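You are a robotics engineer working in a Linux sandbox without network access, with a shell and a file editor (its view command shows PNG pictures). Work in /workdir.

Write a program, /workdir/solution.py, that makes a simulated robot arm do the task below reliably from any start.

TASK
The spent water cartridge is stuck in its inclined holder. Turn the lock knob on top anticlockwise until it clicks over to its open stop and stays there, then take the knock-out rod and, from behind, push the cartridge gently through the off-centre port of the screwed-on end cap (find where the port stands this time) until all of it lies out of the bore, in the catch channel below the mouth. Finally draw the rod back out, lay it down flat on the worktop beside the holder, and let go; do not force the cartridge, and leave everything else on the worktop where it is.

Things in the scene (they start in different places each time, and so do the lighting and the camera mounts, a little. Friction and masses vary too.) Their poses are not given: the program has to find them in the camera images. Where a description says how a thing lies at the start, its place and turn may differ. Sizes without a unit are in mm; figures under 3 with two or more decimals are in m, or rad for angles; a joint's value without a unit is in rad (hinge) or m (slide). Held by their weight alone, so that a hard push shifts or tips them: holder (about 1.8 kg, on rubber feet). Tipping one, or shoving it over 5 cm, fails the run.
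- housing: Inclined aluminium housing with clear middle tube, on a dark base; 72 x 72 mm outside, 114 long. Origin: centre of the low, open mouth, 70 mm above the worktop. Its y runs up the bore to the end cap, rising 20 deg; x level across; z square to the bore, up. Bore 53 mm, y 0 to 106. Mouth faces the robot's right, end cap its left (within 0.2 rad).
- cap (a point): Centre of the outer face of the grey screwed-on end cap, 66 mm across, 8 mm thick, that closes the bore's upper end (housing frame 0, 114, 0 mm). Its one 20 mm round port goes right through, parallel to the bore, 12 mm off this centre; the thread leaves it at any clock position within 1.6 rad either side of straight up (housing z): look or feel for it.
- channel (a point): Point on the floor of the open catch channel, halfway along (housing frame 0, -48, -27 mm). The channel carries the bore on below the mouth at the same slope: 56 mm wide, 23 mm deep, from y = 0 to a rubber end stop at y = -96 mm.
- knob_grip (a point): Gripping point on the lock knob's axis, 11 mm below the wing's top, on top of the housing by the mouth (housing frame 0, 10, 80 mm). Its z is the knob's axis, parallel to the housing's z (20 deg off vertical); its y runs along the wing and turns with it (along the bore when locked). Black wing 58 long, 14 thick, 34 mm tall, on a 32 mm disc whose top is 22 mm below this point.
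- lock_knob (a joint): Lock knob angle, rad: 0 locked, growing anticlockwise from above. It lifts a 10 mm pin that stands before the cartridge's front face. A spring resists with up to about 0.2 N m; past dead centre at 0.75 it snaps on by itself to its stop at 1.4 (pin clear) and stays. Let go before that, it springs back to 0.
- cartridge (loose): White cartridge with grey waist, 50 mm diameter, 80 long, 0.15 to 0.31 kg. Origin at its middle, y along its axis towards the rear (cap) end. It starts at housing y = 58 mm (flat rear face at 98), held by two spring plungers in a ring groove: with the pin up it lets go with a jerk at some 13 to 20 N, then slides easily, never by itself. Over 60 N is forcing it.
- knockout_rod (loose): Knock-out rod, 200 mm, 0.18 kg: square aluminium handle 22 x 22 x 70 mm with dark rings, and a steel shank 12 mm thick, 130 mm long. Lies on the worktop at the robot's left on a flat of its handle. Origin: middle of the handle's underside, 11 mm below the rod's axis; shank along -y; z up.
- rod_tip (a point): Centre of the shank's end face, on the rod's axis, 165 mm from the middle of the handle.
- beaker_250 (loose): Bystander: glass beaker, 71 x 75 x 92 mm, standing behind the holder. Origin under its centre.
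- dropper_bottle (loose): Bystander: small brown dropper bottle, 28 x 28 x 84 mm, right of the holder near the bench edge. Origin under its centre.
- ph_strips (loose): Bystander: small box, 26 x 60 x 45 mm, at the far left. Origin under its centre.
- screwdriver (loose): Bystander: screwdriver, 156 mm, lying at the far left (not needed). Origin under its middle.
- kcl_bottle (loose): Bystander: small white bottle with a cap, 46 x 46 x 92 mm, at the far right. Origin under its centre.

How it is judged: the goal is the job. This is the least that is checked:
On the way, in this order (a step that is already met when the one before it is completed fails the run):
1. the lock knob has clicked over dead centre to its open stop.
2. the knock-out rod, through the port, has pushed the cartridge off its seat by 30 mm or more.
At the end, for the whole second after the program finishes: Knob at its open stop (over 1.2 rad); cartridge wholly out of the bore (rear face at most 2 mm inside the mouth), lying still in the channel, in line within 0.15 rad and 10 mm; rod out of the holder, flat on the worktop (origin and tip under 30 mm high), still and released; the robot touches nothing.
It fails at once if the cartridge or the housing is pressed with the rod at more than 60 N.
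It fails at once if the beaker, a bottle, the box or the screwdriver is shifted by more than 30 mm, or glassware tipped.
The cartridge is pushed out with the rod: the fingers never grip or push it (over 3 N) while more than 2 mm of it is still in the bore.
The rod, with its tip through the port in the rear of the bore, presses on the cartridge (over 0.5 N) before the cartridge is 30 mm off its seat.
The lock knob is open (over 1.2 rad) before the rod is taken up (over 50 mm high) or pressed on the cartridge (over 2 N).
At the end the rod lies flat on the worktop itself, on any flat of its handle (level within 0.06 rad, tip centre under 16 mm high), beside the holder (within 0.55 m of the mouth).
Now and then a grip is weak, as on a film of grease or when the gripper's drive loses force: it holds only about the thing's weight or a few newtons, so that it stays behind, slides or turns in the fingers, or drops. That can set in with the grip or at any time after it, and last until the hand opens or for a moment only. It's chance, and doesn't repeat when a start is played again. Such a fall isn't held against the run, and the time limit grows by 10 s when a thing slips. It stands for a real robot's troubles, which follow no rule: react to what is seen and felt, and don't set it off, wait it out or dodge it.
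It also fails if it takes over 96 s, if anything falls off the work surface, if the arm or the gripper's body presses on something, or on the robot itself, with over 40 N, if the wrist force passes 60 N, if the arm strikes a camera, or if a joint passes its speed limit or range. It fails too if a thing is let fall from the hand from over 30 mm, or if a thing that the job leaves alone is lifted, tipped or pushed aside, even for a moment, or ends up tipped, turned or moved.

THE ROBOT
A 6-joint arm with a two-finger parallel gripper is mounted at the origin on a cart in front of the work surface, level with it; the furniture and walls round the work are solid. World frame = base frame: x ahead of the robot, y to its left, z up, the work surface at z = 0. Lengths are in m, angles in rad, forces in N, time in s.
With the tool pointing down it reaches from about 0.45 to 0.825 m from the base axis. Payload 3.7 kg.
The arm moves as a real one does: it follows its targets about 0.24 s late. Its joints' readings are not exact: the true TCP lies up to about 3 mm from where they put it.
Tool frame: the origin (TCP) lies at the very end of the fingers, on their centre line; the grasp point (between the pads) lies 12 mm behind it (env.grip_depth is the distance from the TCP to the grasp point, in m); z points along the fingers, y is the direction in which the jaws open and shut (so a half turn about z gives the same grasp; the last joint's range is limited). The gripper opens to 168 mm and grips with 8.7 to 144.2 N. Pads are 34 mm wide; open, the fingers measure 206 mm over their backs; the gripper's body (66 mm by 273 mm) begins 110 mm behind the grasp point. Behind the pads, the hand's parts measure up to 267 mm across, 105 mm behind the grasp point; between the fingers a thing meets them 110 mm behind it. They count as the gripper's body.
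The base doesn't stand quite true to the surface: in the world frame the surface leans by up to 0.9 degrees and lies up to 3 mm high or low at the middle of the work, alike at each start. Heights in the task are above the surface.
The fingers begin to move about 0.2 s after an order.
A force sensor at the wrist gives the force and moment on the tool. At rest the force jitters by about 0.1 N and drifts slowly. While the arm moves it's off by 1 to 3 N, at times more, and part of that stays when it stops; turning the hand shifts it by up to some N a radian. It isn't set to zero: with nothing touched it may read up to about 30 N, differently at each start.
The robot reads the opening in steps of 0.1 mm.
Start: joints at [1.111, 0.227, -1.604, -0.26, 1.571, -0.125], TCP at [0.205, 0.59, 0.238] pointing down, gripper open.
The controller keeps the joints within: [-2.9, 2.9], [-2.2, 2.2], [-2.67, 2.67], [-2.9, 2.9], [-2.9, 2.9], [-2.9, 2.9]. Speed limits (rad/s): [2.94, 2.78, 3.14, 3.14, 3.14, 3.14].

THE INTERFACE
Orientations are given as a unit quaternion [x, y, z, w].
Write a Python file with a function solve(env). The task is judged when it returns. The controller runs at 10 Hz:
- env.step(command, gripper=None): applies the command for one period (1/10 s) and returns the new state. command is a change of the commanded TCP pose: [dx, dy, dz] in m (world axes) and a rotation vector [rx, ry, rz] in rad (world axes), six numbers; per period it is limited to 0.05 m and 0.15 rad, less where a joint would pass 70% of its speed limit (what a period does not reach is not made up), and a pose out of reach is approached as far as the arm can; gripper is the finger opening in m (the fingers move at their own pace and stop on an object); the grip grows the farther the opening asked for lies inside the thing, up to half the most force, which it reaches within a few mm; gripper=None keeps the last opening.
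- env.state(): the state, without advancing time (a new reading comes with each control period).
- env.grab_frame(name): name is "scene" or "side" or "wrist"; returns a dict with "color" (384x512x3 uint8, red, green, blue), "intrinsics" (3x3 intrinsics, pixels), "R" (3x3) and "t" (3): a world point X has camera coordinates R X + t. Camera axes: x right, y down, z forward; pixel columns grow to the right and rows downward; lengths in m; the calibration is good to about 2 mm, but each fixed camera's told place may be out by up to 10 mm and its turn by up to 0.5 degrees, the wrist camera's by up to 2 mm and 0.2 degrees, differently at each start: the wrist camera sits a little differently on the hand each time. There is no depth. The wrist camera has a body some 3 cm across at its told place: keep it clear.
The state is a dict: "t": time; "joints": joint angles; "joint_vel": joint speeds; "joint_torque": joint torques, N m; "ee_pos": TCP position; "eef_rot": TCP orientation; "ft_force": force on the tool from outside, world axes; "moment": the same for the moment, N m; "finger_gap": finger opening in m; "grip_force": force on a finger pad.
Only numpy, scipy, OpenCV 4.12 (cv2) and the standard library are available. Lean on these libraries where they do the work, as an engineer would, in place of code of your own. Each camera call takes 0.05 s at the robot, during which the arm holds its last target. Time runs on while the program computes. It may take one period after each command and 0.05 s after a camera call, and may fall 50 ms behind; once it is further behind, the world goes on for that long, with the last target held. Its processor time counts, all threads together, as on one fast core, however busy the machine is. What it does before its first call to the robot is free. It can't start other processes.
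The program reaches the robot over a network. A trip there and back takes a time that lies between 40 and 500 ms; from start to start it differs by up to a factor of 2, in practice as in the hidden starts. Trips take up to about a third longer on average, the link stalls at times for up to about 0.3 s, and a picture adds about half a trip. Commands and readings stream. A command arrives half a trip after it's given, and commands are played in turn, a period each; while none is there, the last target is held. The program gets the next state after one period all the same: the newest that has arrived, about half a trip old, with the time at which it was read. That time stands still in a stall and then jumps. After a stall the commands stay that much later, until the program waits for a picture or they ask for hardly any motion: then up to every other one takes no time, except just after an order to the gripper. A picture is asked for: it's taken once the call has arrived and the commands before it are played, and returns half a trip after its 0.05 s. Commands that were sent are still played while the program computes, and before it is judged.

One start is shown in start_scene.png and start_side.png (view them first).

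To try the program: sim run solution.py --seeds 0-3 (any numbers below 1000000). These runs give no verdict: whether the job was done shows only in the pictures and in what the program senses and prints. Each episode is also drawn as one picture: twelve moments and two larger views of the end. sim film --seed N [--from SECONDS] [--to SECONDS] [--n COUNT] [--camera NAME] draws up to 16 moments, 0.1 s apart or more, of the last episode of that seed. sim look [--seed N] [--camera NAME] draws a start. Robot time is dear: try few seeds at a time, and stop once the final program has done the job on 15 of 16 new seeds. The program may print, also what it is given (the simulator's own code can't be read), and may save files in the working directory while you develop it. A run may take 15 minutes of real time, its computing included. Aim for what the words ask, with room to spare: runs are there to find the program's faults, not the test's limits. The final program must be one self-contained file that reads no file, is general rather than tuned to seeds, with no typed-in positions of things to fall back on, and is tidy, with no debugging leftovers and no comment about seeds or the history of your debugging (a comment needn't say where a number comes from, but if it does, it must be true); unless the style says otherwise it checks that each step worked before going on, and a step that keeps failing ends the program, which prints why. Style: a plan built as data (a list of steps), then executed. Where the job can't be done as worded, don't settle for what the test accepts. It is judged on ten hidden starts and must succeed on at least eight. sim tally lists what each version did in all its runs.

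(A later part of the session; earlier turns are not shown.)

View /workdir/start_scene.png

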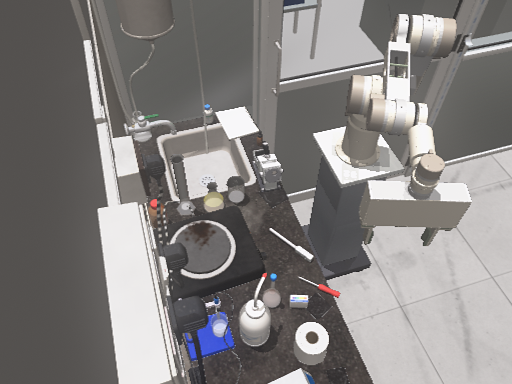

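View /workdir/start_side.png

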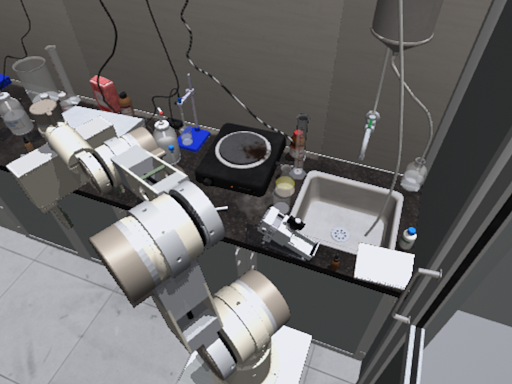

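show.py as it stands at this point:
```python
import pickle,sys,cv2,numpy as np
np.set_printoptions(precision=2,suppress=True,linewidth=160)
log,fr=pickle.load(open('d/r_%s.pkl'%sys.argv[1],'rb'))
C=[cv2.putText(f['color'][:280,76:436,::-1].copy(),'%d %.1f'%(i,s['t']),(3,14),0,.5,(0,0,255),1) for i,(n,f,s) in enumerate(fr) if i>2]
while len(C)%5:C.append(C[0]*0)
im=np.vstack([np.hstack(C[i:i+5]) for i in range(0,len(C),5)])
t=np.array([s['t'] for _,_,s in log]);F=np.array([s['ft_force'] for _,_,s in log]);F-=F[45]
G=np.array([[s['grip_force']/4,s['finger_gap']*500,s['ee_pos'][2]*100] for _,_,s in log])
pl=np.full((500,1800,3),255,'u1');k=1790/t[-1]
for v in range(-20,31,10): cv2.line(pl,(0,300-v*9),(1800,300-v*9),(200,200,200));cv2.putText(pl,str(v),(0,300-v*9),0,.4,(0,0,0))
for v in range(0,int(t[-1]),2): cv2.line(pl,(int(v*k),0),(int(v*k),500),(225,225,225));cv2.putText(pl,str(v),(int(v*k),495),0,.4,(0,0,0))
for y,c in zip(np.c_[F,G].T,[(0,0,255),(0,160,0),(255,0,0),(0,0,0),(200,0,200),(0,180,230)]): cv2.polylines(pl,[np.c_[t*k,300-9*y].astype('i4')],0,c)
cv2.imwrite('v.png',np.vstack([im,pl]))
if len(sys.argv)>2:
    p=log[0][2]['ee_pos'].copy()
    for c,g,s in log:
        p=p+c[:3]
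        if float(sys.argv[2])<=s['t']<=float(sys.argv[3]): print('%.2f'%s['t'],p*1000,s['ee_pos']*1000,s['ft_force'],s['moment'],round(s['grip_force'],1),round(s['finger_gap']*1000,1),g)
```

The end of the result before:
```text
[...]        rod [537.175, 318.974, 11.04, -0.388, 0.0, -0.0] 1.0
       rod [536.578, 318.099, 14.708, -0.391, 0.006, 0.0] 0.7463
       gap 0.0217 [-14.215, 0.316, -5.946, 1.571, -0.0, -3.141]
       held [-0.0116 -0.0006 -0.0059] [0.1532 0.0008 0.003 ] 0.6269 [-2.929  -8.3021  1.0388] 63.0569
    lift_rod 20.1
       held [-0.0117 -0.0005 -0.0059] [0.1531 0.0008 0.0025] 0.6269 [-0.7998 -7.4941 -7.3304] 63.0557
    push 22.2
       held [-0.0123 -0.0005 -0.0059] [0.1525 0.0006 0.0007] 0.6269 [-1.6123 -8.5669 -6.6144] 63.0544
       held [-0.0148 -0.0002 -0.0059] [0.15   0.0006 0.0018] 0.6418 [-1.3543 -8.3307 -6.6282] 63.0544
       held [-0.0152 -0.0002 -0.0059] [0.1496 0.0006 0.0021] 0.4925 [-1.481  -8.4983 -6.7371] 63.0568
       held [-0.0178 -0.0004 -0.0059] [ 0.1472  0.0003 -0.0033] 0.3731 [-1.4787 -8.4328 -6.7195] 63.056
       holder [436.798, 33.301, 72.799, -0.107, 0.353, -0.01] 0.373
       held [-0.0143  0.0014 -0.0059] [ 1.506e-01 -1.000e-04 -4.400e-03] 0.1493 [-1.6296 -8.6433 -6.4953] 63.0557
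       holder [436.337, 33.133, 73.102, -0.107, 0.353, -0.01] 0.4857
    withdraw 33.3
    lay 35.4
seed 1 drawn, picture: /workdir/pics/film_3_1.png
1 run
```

```bash
cd /workdir; python3 show.py 18592 37.5 42
```

View /workdir/v.png

View /workdir/pics/film_3_1.png

```text
37.56 [530.89 304.25  17.13] [531.15 304.32  40.35] [-0.94 -5.95 -7.56] [-0.01 -0.04  0.07] 63.1 21.7 None
37.67 [530.89 304.25  16.13] [530.72 304.14  29.4 ] [-0.83 -7.14 -7.69] [-0.03 -0.05  0.06] 63.1 21.7 None
37.74 [530.89 304.25  15.13] [530.7  304.24  24.45] [-0.67 -7.13 -8.74] [-0.02 -0.04  0.07] 63.1 21.7 None
37.88 [530.89 304.25  14.13] [531.12 304.59  20.16] [-0.63 -7.51 -6.97] [-0.01 -0.04  0.07] 63.1 21.7 None
37.98 [530.89 304.25  13.13] [531.54 304.81  19.09] [-1.07 -7.04 -6.75] [-0.01 -0.05  0.07] 63.1 21.7 None
38.07 [530.89 304.25  12.13] [531.64 304.92  17.96] [-1.34 -7.08 -7.06] [-0.01 -0.04  0.07] 63.1 21.7 None
38.17 [530.89 304.25  11.13] [531.42 304.82  16.28] [-1.   -7.39 -6.63] [-0.02 -0.04  0.07] 63.1 21.7 None
38.27 [530.89 304.25  10.13] [531.27 304.75  14.9 ] [-0.12 -7.54 -6.96] [-0.02 -0.04  0.07] 63.1 21.7 None
38.38 [530.89 304.25   9.13] [531.18 304.7   13.58] [-0.61 -7.67 -6.74] [-0.02 -0.05  0.07] 63.1 21.7 None
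38.48 [530.89 304.25   8.13] [531.15 304.71  12.58] [-0.83 -7.49 -6.83] [-0.01 -0.04  0.08] 63.1 21.7 None
38.58 [530.89 304.25   7.13] [531.17 304.62  11.45] [-0.83 -7.36 -7.13] [-0.01 -0.04  0.07] 63.1 21.7 None
38.67 [530.89 304.25   6.63] [531.11 304.64  10.47] [-0.74 -7.3  -6.88] [-0.01 -0.04  0.07] 63.1 21.7 None
38.77 [530.89 304.25   6.63] [531.13 304.63   9.47] [-0.89 -7.31 -6.41] [-0.01 -0.04  0.07] 63.1 21.7 None
38.86 [530.89 304.25   6.63] [531.12 304.66   8.68] [-3.58 -8.48 -0.29] [-0.23  0.53  0.07] 63.1 21.7 None
38.92 [530.89 304.25   6.63] [531.48 304.8    8.57] [-2.64 -8.1   1.3 ] [-0.2   0.38  0.07] 63.1 21.7 None
38.92 [530.89 304.25   6.63] [531.48 304.8    8.57] [-2.64 -8.1   1.3 ] [-0.2   0.38  0.07] 63.1 21.7 None
39.17 [530.89 304.25   6.63] [531.59 304.95   7.98] [-3.   -7.32  1.35] [-0.02  0.51  0.06] 63.1 21.7 None
39.27 [530.89 304.25   6.63] [531.61 304.93   7.92] [-2.93 -7.73  1.44] [-0.11  0.46  0.07] 63.1 21.7 None
39.38 [530.89 304.25   6.63] [531.64 304.95   7.92] [-2.79 -7.96  1.46] [-0.18  0.48  0.07] 63.1 21.7 None
39.47 [530.89 304.25   6.63] [531.63 304.99   7.92] [-3.01 -7.88  1.43] [-0.15  0.47  0.07] 63.1 21.7 None
39.58 [530.89 304.25   6.63] [531.65 304.97   7.93] [-2.84 -7.81  1.39] [-0.12  0.45  0.07] 63.1 21.7 0.044
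39.67 [530.89 304.25   6.63] [531.65 304.96   7.92] [-3.06 -7.77  1.58] [-0.15  0.5   0.06] 63.1 21.7 None
39.77 [530.89 304.25   6.63] [531.64 304.96   7.9 ] [-3.04 -7.85  1.6 ] [-0.15  0.5   0.06] 63.1 21.7 None
39.85 [530.89 304.25   6.63] [531.62 304.92   7.87] [-0.66 -7.14 -4.25] [ 0.03 -0.09  0.07] 0.0 22.4 None
39.98 [530.89 304.25   6.63] [531.41 304.84   7.48] [-1.03 -7.76 -4.93] [-0.02 -0.03  0.07] 0.0 37.5 None
40.08 [530.89 304.25   6.63] [531.33 304.85   7.35] [-1.03 -7.48 -5.06] [-0.02 -0.03  0.07] 0.0 43.2 None
40.17 [530.89 304.25  12.36] [531.34 304.81   7.33] [-1.01 -7.42 -4.87] [-0.02 -0.03  0.07] 0.0 43.9 None
40.28 [530.89 304.25  23.82] [531.22 304.77   7.24] [-0.89 -7.29 -4.96] [-0.02 -0.04  0.06] 0.0 44.0 None
40.38 [530.89 304.25  41.01] [530.54 304.49   6.91] [-0.94 -7.33 -5.36] [-0.01 -0.05  0.06] 0.0 44.0 None
40.48 [530.89 304.25  63.93] [529.55 304.11   8.66] [-0.93 -7.67 -6.69] [-0.02 -0.04  0.07] 0.0 44.0 None
40.58 [530.89 304.25  86.85] [528.91 303.83  16.67] [-0.93 -8.07 -8.04] [-0.02 -0.01  0.06] 0.0 44.0 None
40.66 [530.89 304.25 109.78] [529.4  304.03  26.68] [-1.25 -9.01 -8.15] [ 0.   -0.06  0.06] 0.0 44.0 None
40.78 [530.89 304.25 132.7 ] [530.38 304.41  49.19] [-0.86 -5.55 -4.98] [-0.01 -0.05  0.06] 0.0 44.0 None
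40.88 [530.89 304.25 155.62] [531.13 304.75  70.57] [-2.09 -6.   -4.97] [-0.01 -0.05  0.07] 0.0 44.0 None
40.98 [530.89 304.25 172.81] [531.63 304.97  93.05] [-1.17 -6.71 -3.5 ] [-0.01 -0.04  0.07] 0.0 44.0 None
41.08 [530.89 304.25 184.27] [531.88 305.04 115.74] [-0.42 -7.24 -4.22] [-0.   -0.04  0.07] 0.0 44.0 None
41.17 [530.89 304.25 190.  ] [532.06 305.17 134.55] [ 0.44 -7.51 -5.01] [-0.01 -0.04  0.07] 0.0 44.0 None
41.27 [530.89 304.25 190.  ] [532.32 305.25 155.14] [-0.21 -7.38 -4.15] [-0.01 -0.04  0.07] 0.0 44.0 None
41.37 [530.89 304.25 190.  ] [532.24 305.22 171.3 ] [-0.77 -7.57 -2.45] [-0.01 -0.03  0.07] 0.0 44.0 None
41.46 [530.89 304.25 190.  ] [532.03 305.13 181.45] [-1.07 -8.04 -1.89] [-0.01 -0.03  0.06] 0.0 44.0 None
41.58 [530.89 304.25 190.  ] [531.54 304.91 187.23] [-1.06 -8.04 -3.92] [-0.02 -0.03  0.07] 0.0 44.0 None
41.66 [530.89 304.25 190.  ] [530.94 304.67 188.01] [-1.08 -7.34 -5.7 ] [-0.01 -0.02  0.07] 0.0 44.0 None
```

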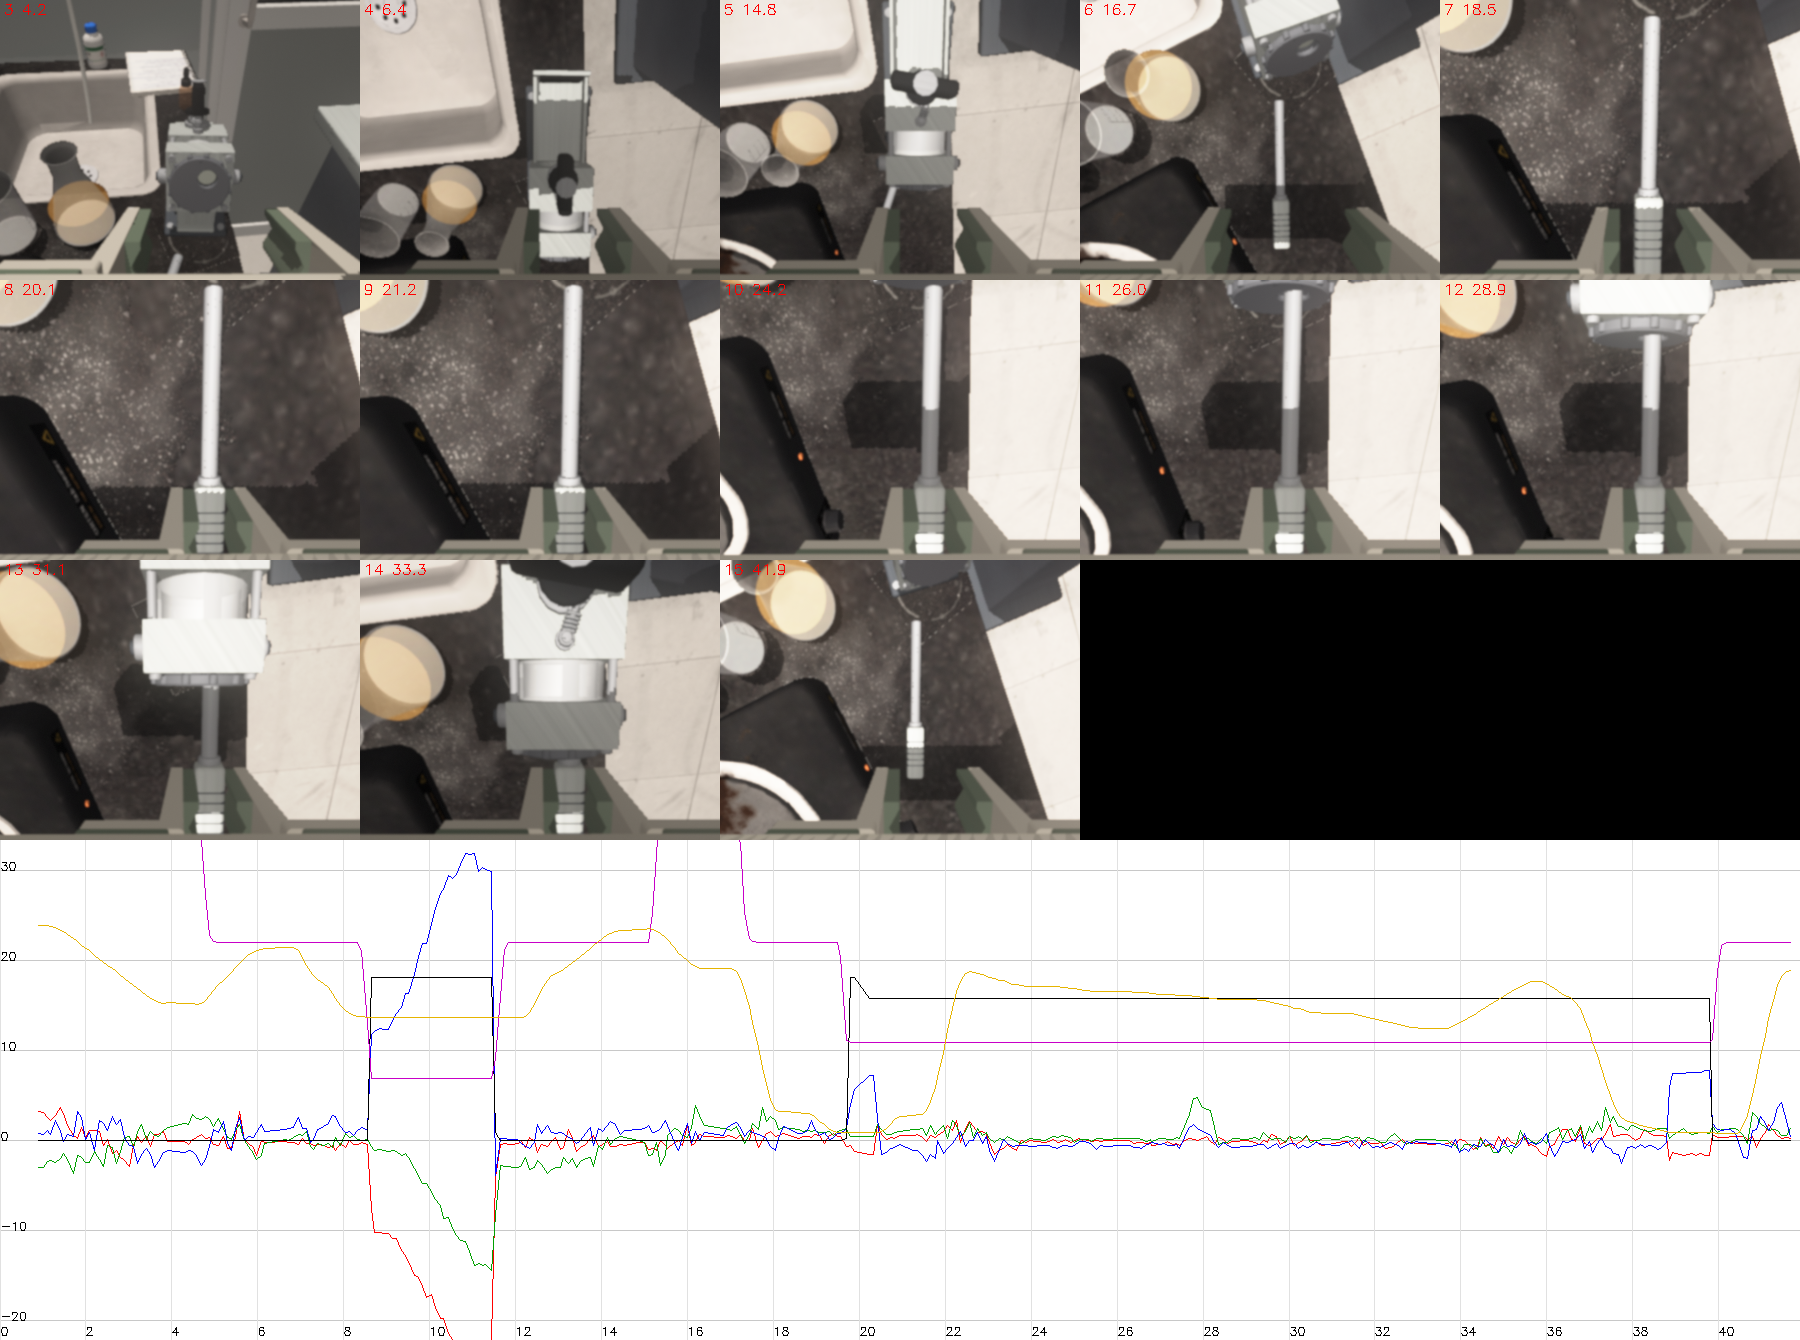

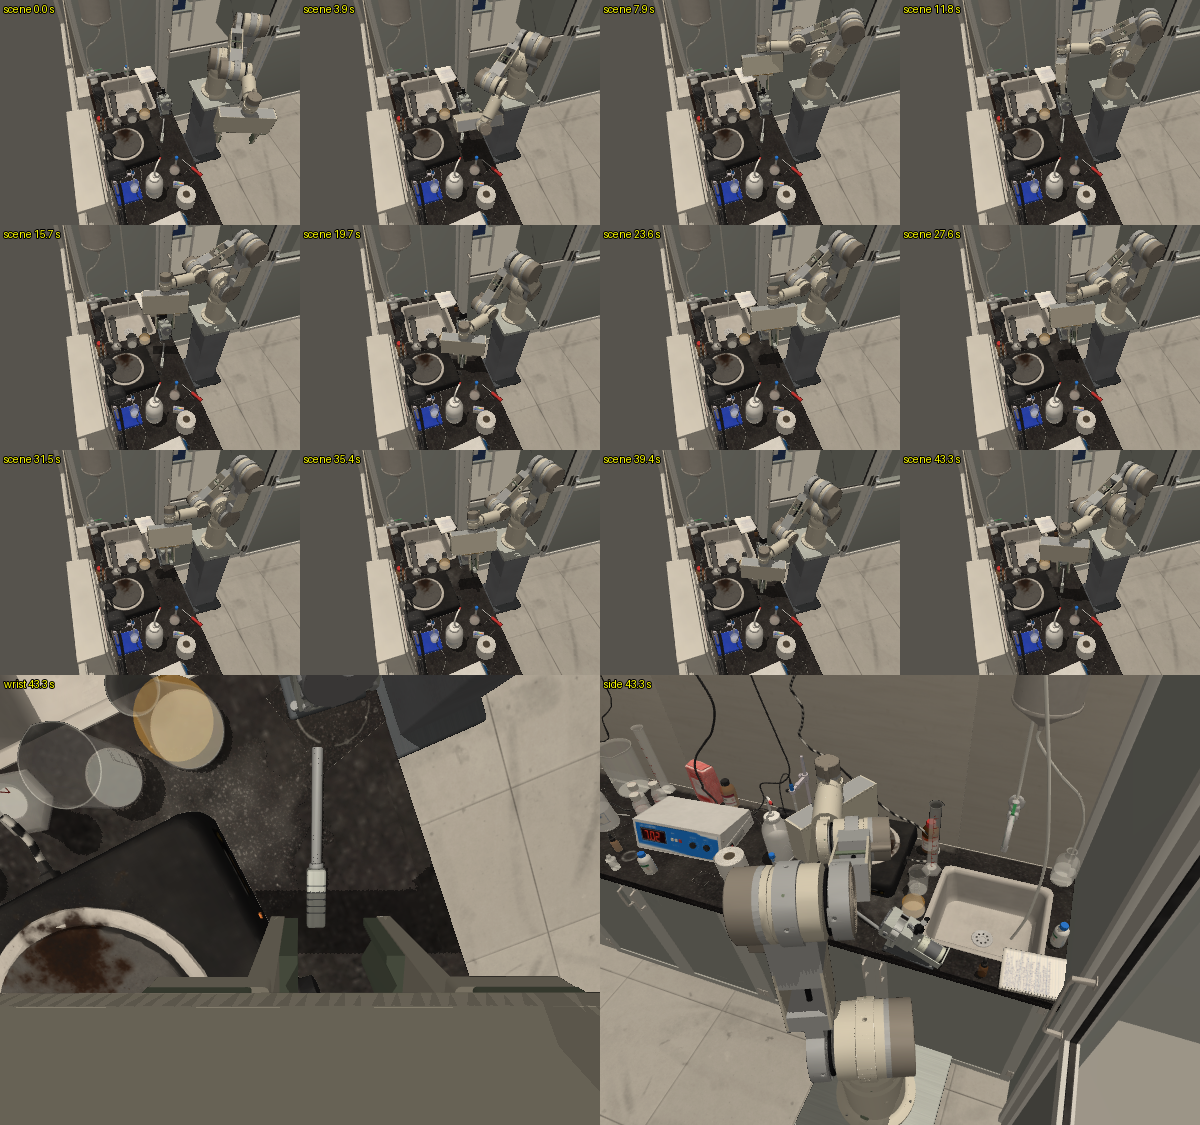

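```bash
cd /workdir; python3 show.py 18592 7.9 12; echo; python3 show.py 18592 19.3 20.7; echo; python3 show.py 18592 26.8 28.6; python3 - <<'E'
import pickle,cv2,numpy as np
log,fr=pickle.load(open('d/r_18592.pkl','rb'))
cv2.imwrite('v.png',np.hstack([cv2.resize(fr[i][1]['color'][:285,235:345,::-1],None,fx=3.5,fy=3.5,interpolation=cv2.INTER_CUBIC) for i in (7,8,11,13,14)]))
E
```

View /workdir/v.png

```text
7.93 [432.37  20.33 135.61] [431.83  15.69 149.91] [-1.69 -9.19 -4.55] [-1.01  0.13  0.03] 0.0 44.0 None
8.03 [432.37  20.33 135.61] [431.95  17.72 144.37] [-2.17 -7.85 -5.27] [-1.01  0.13  0.04] 0.0 44.0 None
8.13 [432.37  20.33 135.61] [432.1   19.22 140.39] [-1.29 -8.36 -5.17] [-1.01  0.13  0.03] 0.0 44.0 0.009000000000000001
8.23 [432.37  20.33 135.61] [432.24  20.07 138.04] [-1.77 -8.12 -5.56] [-0.99  0.14  0.03] 0.0 44.0 None
8.32 [432.37  20.33 135.61] [432.49  20.34 137.19] [-1.81 -8.52 -5.  ] [-1.    0.14  0.03] 0.0 44.0 None
8.42 [432.37  20.33 135.61] [432.7   20.42 136.92] [-1.6  -8.68 -4.7 ] [-1.    0.13  0.03] 0.0 42.2 None
8.54 [432.37  20.33 135.61] [432.74  20.53 136.67] [-1.8  -8.53 -5.01] [-1.01  0.14  0.03] 0.0 25.8 None
8.64 [432.37  20.33 135.61] [432.71  20.6  136.51] [-8.85 -9.37  5.65] [-0.28  2.19  0.77] 72.1 13.8 None
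8.71 [432.37  20.33 135.61] [432.66  20.61 136.44] [-11.51  -9.77   6.02] [-0.23  2.77  0.99] 72.1 13.8 None
8.83 [432.37  20.33 135.61] [432.65  20.62 136.45] [-11.62  -9.68   6.28] [-0.22  2.77  1.  ] 72.1 13.8 None
8.93 [432.37  20.33 135.61] [432.66  20.63 136.46] [-11.66  -9.71   6.2 ] [-0.22  2.77  1.  ] 72.1 13.8 None
9.03 [432.37  20.33 135.61] [432.67  20.62 136.46] [-11.67  -9.92   6.14] [-0.22  2.82  0.95] 72.1 13.8 None
9.14 [432.37  20.33 135.61] [432.65  20.62 136.45] [-12.28  -9.76   7.12] [-0.18  3.01  0.9 ] 72.1 13.8 None
9.22 [432.37  20.33 135.61] [432.66  20.63 136.46] [-12.28  -9.87   8.  ] [-0.12  3.1   0.93] 72.1 13.8 None
9.34 [432.37  20.33 135.61] [432.68  20.62 136.47] [-13.58 -10.34   8.67] [0.01 3.31 1.  ] 72.1 13.8 None
9.43 [432.37  20.33 135.61] [432.74  20.58 136.52] [-14.17 -10.08  10.2 ] [0.1  3.53 1.09] 72.1 13.8 None
9.50 [432.37  20.33 135.61] [432.78  20.58 136.55] [-14.8  -10.54  10.22] [0.16 3.7  1.15] 72.1 13.8 None
9.64 [432.37  20.33 135.61] [432.83  20.56 136.59] [-16.36 -11.8   12.36] [0.18 4.09 1.29] 72.2 13.8 None
9.74 [432.37  20.33 135.61] [432.87  20.55 136.6 ] [-16.52 -12.57  14.27] [0.1  4.38 1.39] 72.2 13.8 None
9.84 [432.37  20.33 135.61] [432.88  20.49 136.62] [-17.58 -13.41  15.78] [0.15 4.63 1.49] 72.2 13.8 None
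9.93 [432.37  20.33 135.61] [432.91  20.42 136.63] [-18.79 -13.4   15.73] [0.18 4.84 1.57] 72.2 13.8 None
10.04 [432.37  20.33 135.61] [432.91  20.36 136.64] [-18.5  -14.35  17.82] [0.2  5.13 1.69] 72.2 13.8 None
10.13 [432.37  20.33 135.61] [432.92  20.28 136.63] [-19.86 -15.19  19.64] [0.25 5.4  1.81] 72.2 13.8 None
10.24 [432.37  20.33 135.61] [432.96  20.21 136.66] [-21.14 -15.92  21.33] [0.24 5.67 1.9 ] 72.2 13.8 None
10.32 [432.37  20.33 135.61] [432.96  20.13 136.66] [-21.14 -17.28  21.78] [0.21 5.87 1.99] 72.2 13.8 None
10.43 [432.37  20.33 135.61] [432.92  20.06 136.62] [-22.75 -17.22  23.29] [0.19 6.13 2.1 ] 72.2 13.8 None
10.53 [432.37  20.33 135.61] [432.89  19.96 136.59] [-23.47 -18.45  22.93] [0.14 6.34 2.18] 72.2 13.8 None
10.63 [432.37  20.33 135.61] [432.89  19.85 136.58] [-23.72 -19.22  23.43] [0.07 6.57 2.27] 72.2 13.8 None
10.72 [432.37  20.33 135.61] [432.86  19.73 136.56] [-24.82 -19.77  24.5 ] [-0.02  6.72  2.34] 72.1 13.8 None
10.84 [432.37  20.33 135.61] [432.8   19.63 136.5 ] [-25.73 -19.9   25.8 ] [-0.15  6.89  2.4 ] 72.1 13.8 None
10.93 [432.37  20.33 135.61] [432.76  19.52 136.5 ] [-24.84 -21.    25.63] [-0.31  6.95  2.42] 72.1 13.8 None
11.04 [432.37  20.33 135.61] [432.68  19.42 136.44] [-25.82 -22.55  25.7 ] [-0.44  7.01  2.45] 72.1 13.8 None
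11.13 [432.37  20.33 135.61] [432.66  19.3  136.41] [-24.62 -22.3   23.71] [-0.67  6.84  2.37] 72.1 13.8 None
11.23 [432.37  20.33 135.61] [432.63  19.28 136.37] [-24.66 -22.54  24.16] [-0.71  6.86  2.38] 72.1 13.8 0.044
11.31 [432.37  20.33 135.61] [432.64  19.23 136.38] [-24.73 -22.38  24.02] [-0.7   6.87  2.39] 72.1 13.8 None
11.43 [432.37  20.33 135.61] [432.61  19.23 136.36] [-24.71 -23.06  23.72] [-0.75  6.88  2.38] 72.1 13.8 None
11.54 [432.37  20.33 135.61] [432.25  19.4  135.95] [ -5.46 -17.   -10.08] [-2.64  1.05  0.17] 3.2 18.2 None
11.64 [432.37  20.33 135.61] [432.56  20.99 136.16] [ -1.76 -11.45  -5.96] [-0.99  0.23 -0.17] 0.0 31.9 None
11.74 [432.37  20.33 135.61] [432.58  21.   136.17] [ -1.65 -11.58  -5.95] [-1.    0.23 -0.17] 0.0 42.3 None
11.83 [432.37  20.33 135.61] [432.57  21.   136.16] [ -1.82 -11.54  -6.02] [-1.01  0.24 -0.17] 0.0 43.8 None
11.93 [432.21  19.18 138.78] [432.56  21.01 136.15] [ -1.74 -11.61  -6.03] [-1.01  0.24 -0.17] 0.0 44.0 None

19.30 [530.89 304.25   7.63] [530.97 304.93  12.21] [-0.74 -7.69 -6.04] [-0.01 -0.05  0.07] 0.0 44.0 0.016
19.39 [530.89 304.25   7.63] [530.8  304.65   9.8 ] [-0.56 -8.08 -5.84] [-0.01 -0.04  0.07] 0.0 44.0 None
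19.49 [530.89 304.25   7.63] [530.88 304.62   8.8 ] [-0.91 -7.64 -5.38] [-0.01 -0.04  0.07] 0.0 44.0 None
19.57 [530.89 304.25   7.63] [531.16 304.7    8.78] [-0.9  -7.59 -5.32] [-0.01 -0.04  0.07] 0.0 40.6 None
19.70 [530.89 304.25   7.63] [531.28 304.82   8.74] [-2.03 -7.34 -4.76] [-0.03 -0.13  0.06] 0.7 22.2 None
19.80 [530.89 304.25   7.63] [531.38 304.85   8.71] [-1.88 -8.21 -2.11] [-0.16  0.22  0.07] 72.1 21.7 None
19.89 [530.89 304.25   7.63] [531.42 304.87   8.71] [-2.55 -8.18 -0.44] [-0.22  0.35  0.07] 72.1 21.7 None
20.23 [530.89 304.25  10.13] [531.44 304.87   8.66] [-2.85 -8.19  1.09] [-0.19  0.43  0.06] 63.1 21.7 None
20.32 [530.89 304.25  15.13] [531.47 304.9    8.69] [-2.92 -8.2   1.04] [-0.18  0.42  0.06] 63.1 21.7 None
20.43 [530.89 304.25  20.13] [531.42 304.82   8.7 ] [ 0.43 -6.87 -3.71] [ 0.11 -0.33  0.07] 63.1 21.7 None
20.51 [530.89 304.25  25.13] [530.49 304.47   8.96] [-0.71 -7.41 -7.69] [-0.02 -0.03  0.07] 63.1 21.7 None
20.63 [530.89 304.25  27.63] [529.99 304.3   12.98] [-1.21 -8.02 -7.45] [-0.   -0.06  0.07] 63.1 21.7 None

26.80 [453.68 266.22 160.53] [454.4  271.58 162.89] [-1.85 -8.81 -6.36] [-1.16  0.14  0.03] 63.1 21.7 None
26.98 [453.56 265.11 160.12] [454.2  269.67 162.19] [-1.78 -8.42 -6.54] [-1.15  0.15  0.03] 63.1 21.7 None
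27.07 [453.44 263.99 159.71] [454.11 268.73 161.85] [-1.63 -8.42 -6.51] [-1.18  0.15  0.02] 63.1 21.7 None
27.18 [453.32 262.88 159.3 ] [454.06 267.93 161.6 ] [-1.5  -8.49 -6.66] [-1.15  0.15  0.03] 63.1 21.7 None
27.28 [453.2  261.77 158.89] [453.87 266.99 161.15] [-1.77 -8.56 -6.75] [-1.15  0.15  0.03] 63.1 21.7 None
27.38 [453.09 260.66 158.48] [453.78 266.04 160.8 ] [-1.72 -8.36 -6.54] [-1.15  0.15  0.03] 63.1 21.7 None
27.46 [452.97 259.55 158.06] [453.69 265.14 160.49] [-1.86 -8.43 -7.03] [-1.16  0.14  0.02] 63.1 21.7 None
27.57 [452.85 258.44 157.65] [453.58 264.07 160.16] [-1.39 -7.1  -5.78] [-0.79  0.11  0.04] 63.1 21.7 None
27.68 [452.73 257.33 157.24] [453.53 263.27 160.04] [-1.12 -5.72 -4.71] [-0.31  0.04  0.05] 63.1 21.7 None
27.78 [452.61 256.22 156.83] [453.41 262.35 159.75] [-1.23 -3.99 -4.39] [ 0.12 -0.02  0.05] 63.1 21.7 None
27.88 [452.49 255.11 156.42] [453.28 261.35 159.37] [-1.3  -3.89 -4.81] [0.2  0.03 0.04] 63.1 21.7 None
27.98 [452.37 254.   156.01] [453.07 259.95 158.7 ] [-1.12 -5.01 -5.11] [-0.16  0.05  0.04] 63.1 21.7 None
28.07 [452.26 252.88 155.6 ] [452.98 258.64 158.15] [-0.89 -5.24 -5.33] [-0.22  0.05  0.04] 63.1 21.7 None
28.18 [452.2  252.33 155.39] [452.84 257.27 157.59] [-1.45 -5.3  -5.62] [-0.23  0.07  0.04] 63.1 21.7 None
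28.27 [452.2  252.33 155.39] [452.73 256.07 157.11] [-1.75 -7.15 -6.32] [-0.56  0.21  0.02] 63.1 21.7 None
28.35 [452.2  252.33 155.39] [452.74 254.59 156.54] [-1.   -9.09 -6.93] [-1.21  0.14  0.02] 63.1 21.7 None
28.48 [452.2  252.33 155.39] [452.62 253.17 156.  ] [-1.23 -8.85 -6.34] [-1.17  0.15  0.03] 63.1 21.7 None
28.57 [452.2  252.33 155.39] [452.61 252.62 155.89] [-1.64 -8.91 -6.72] [-1.17  0.14  0.03] 63.1 21.7 None
```

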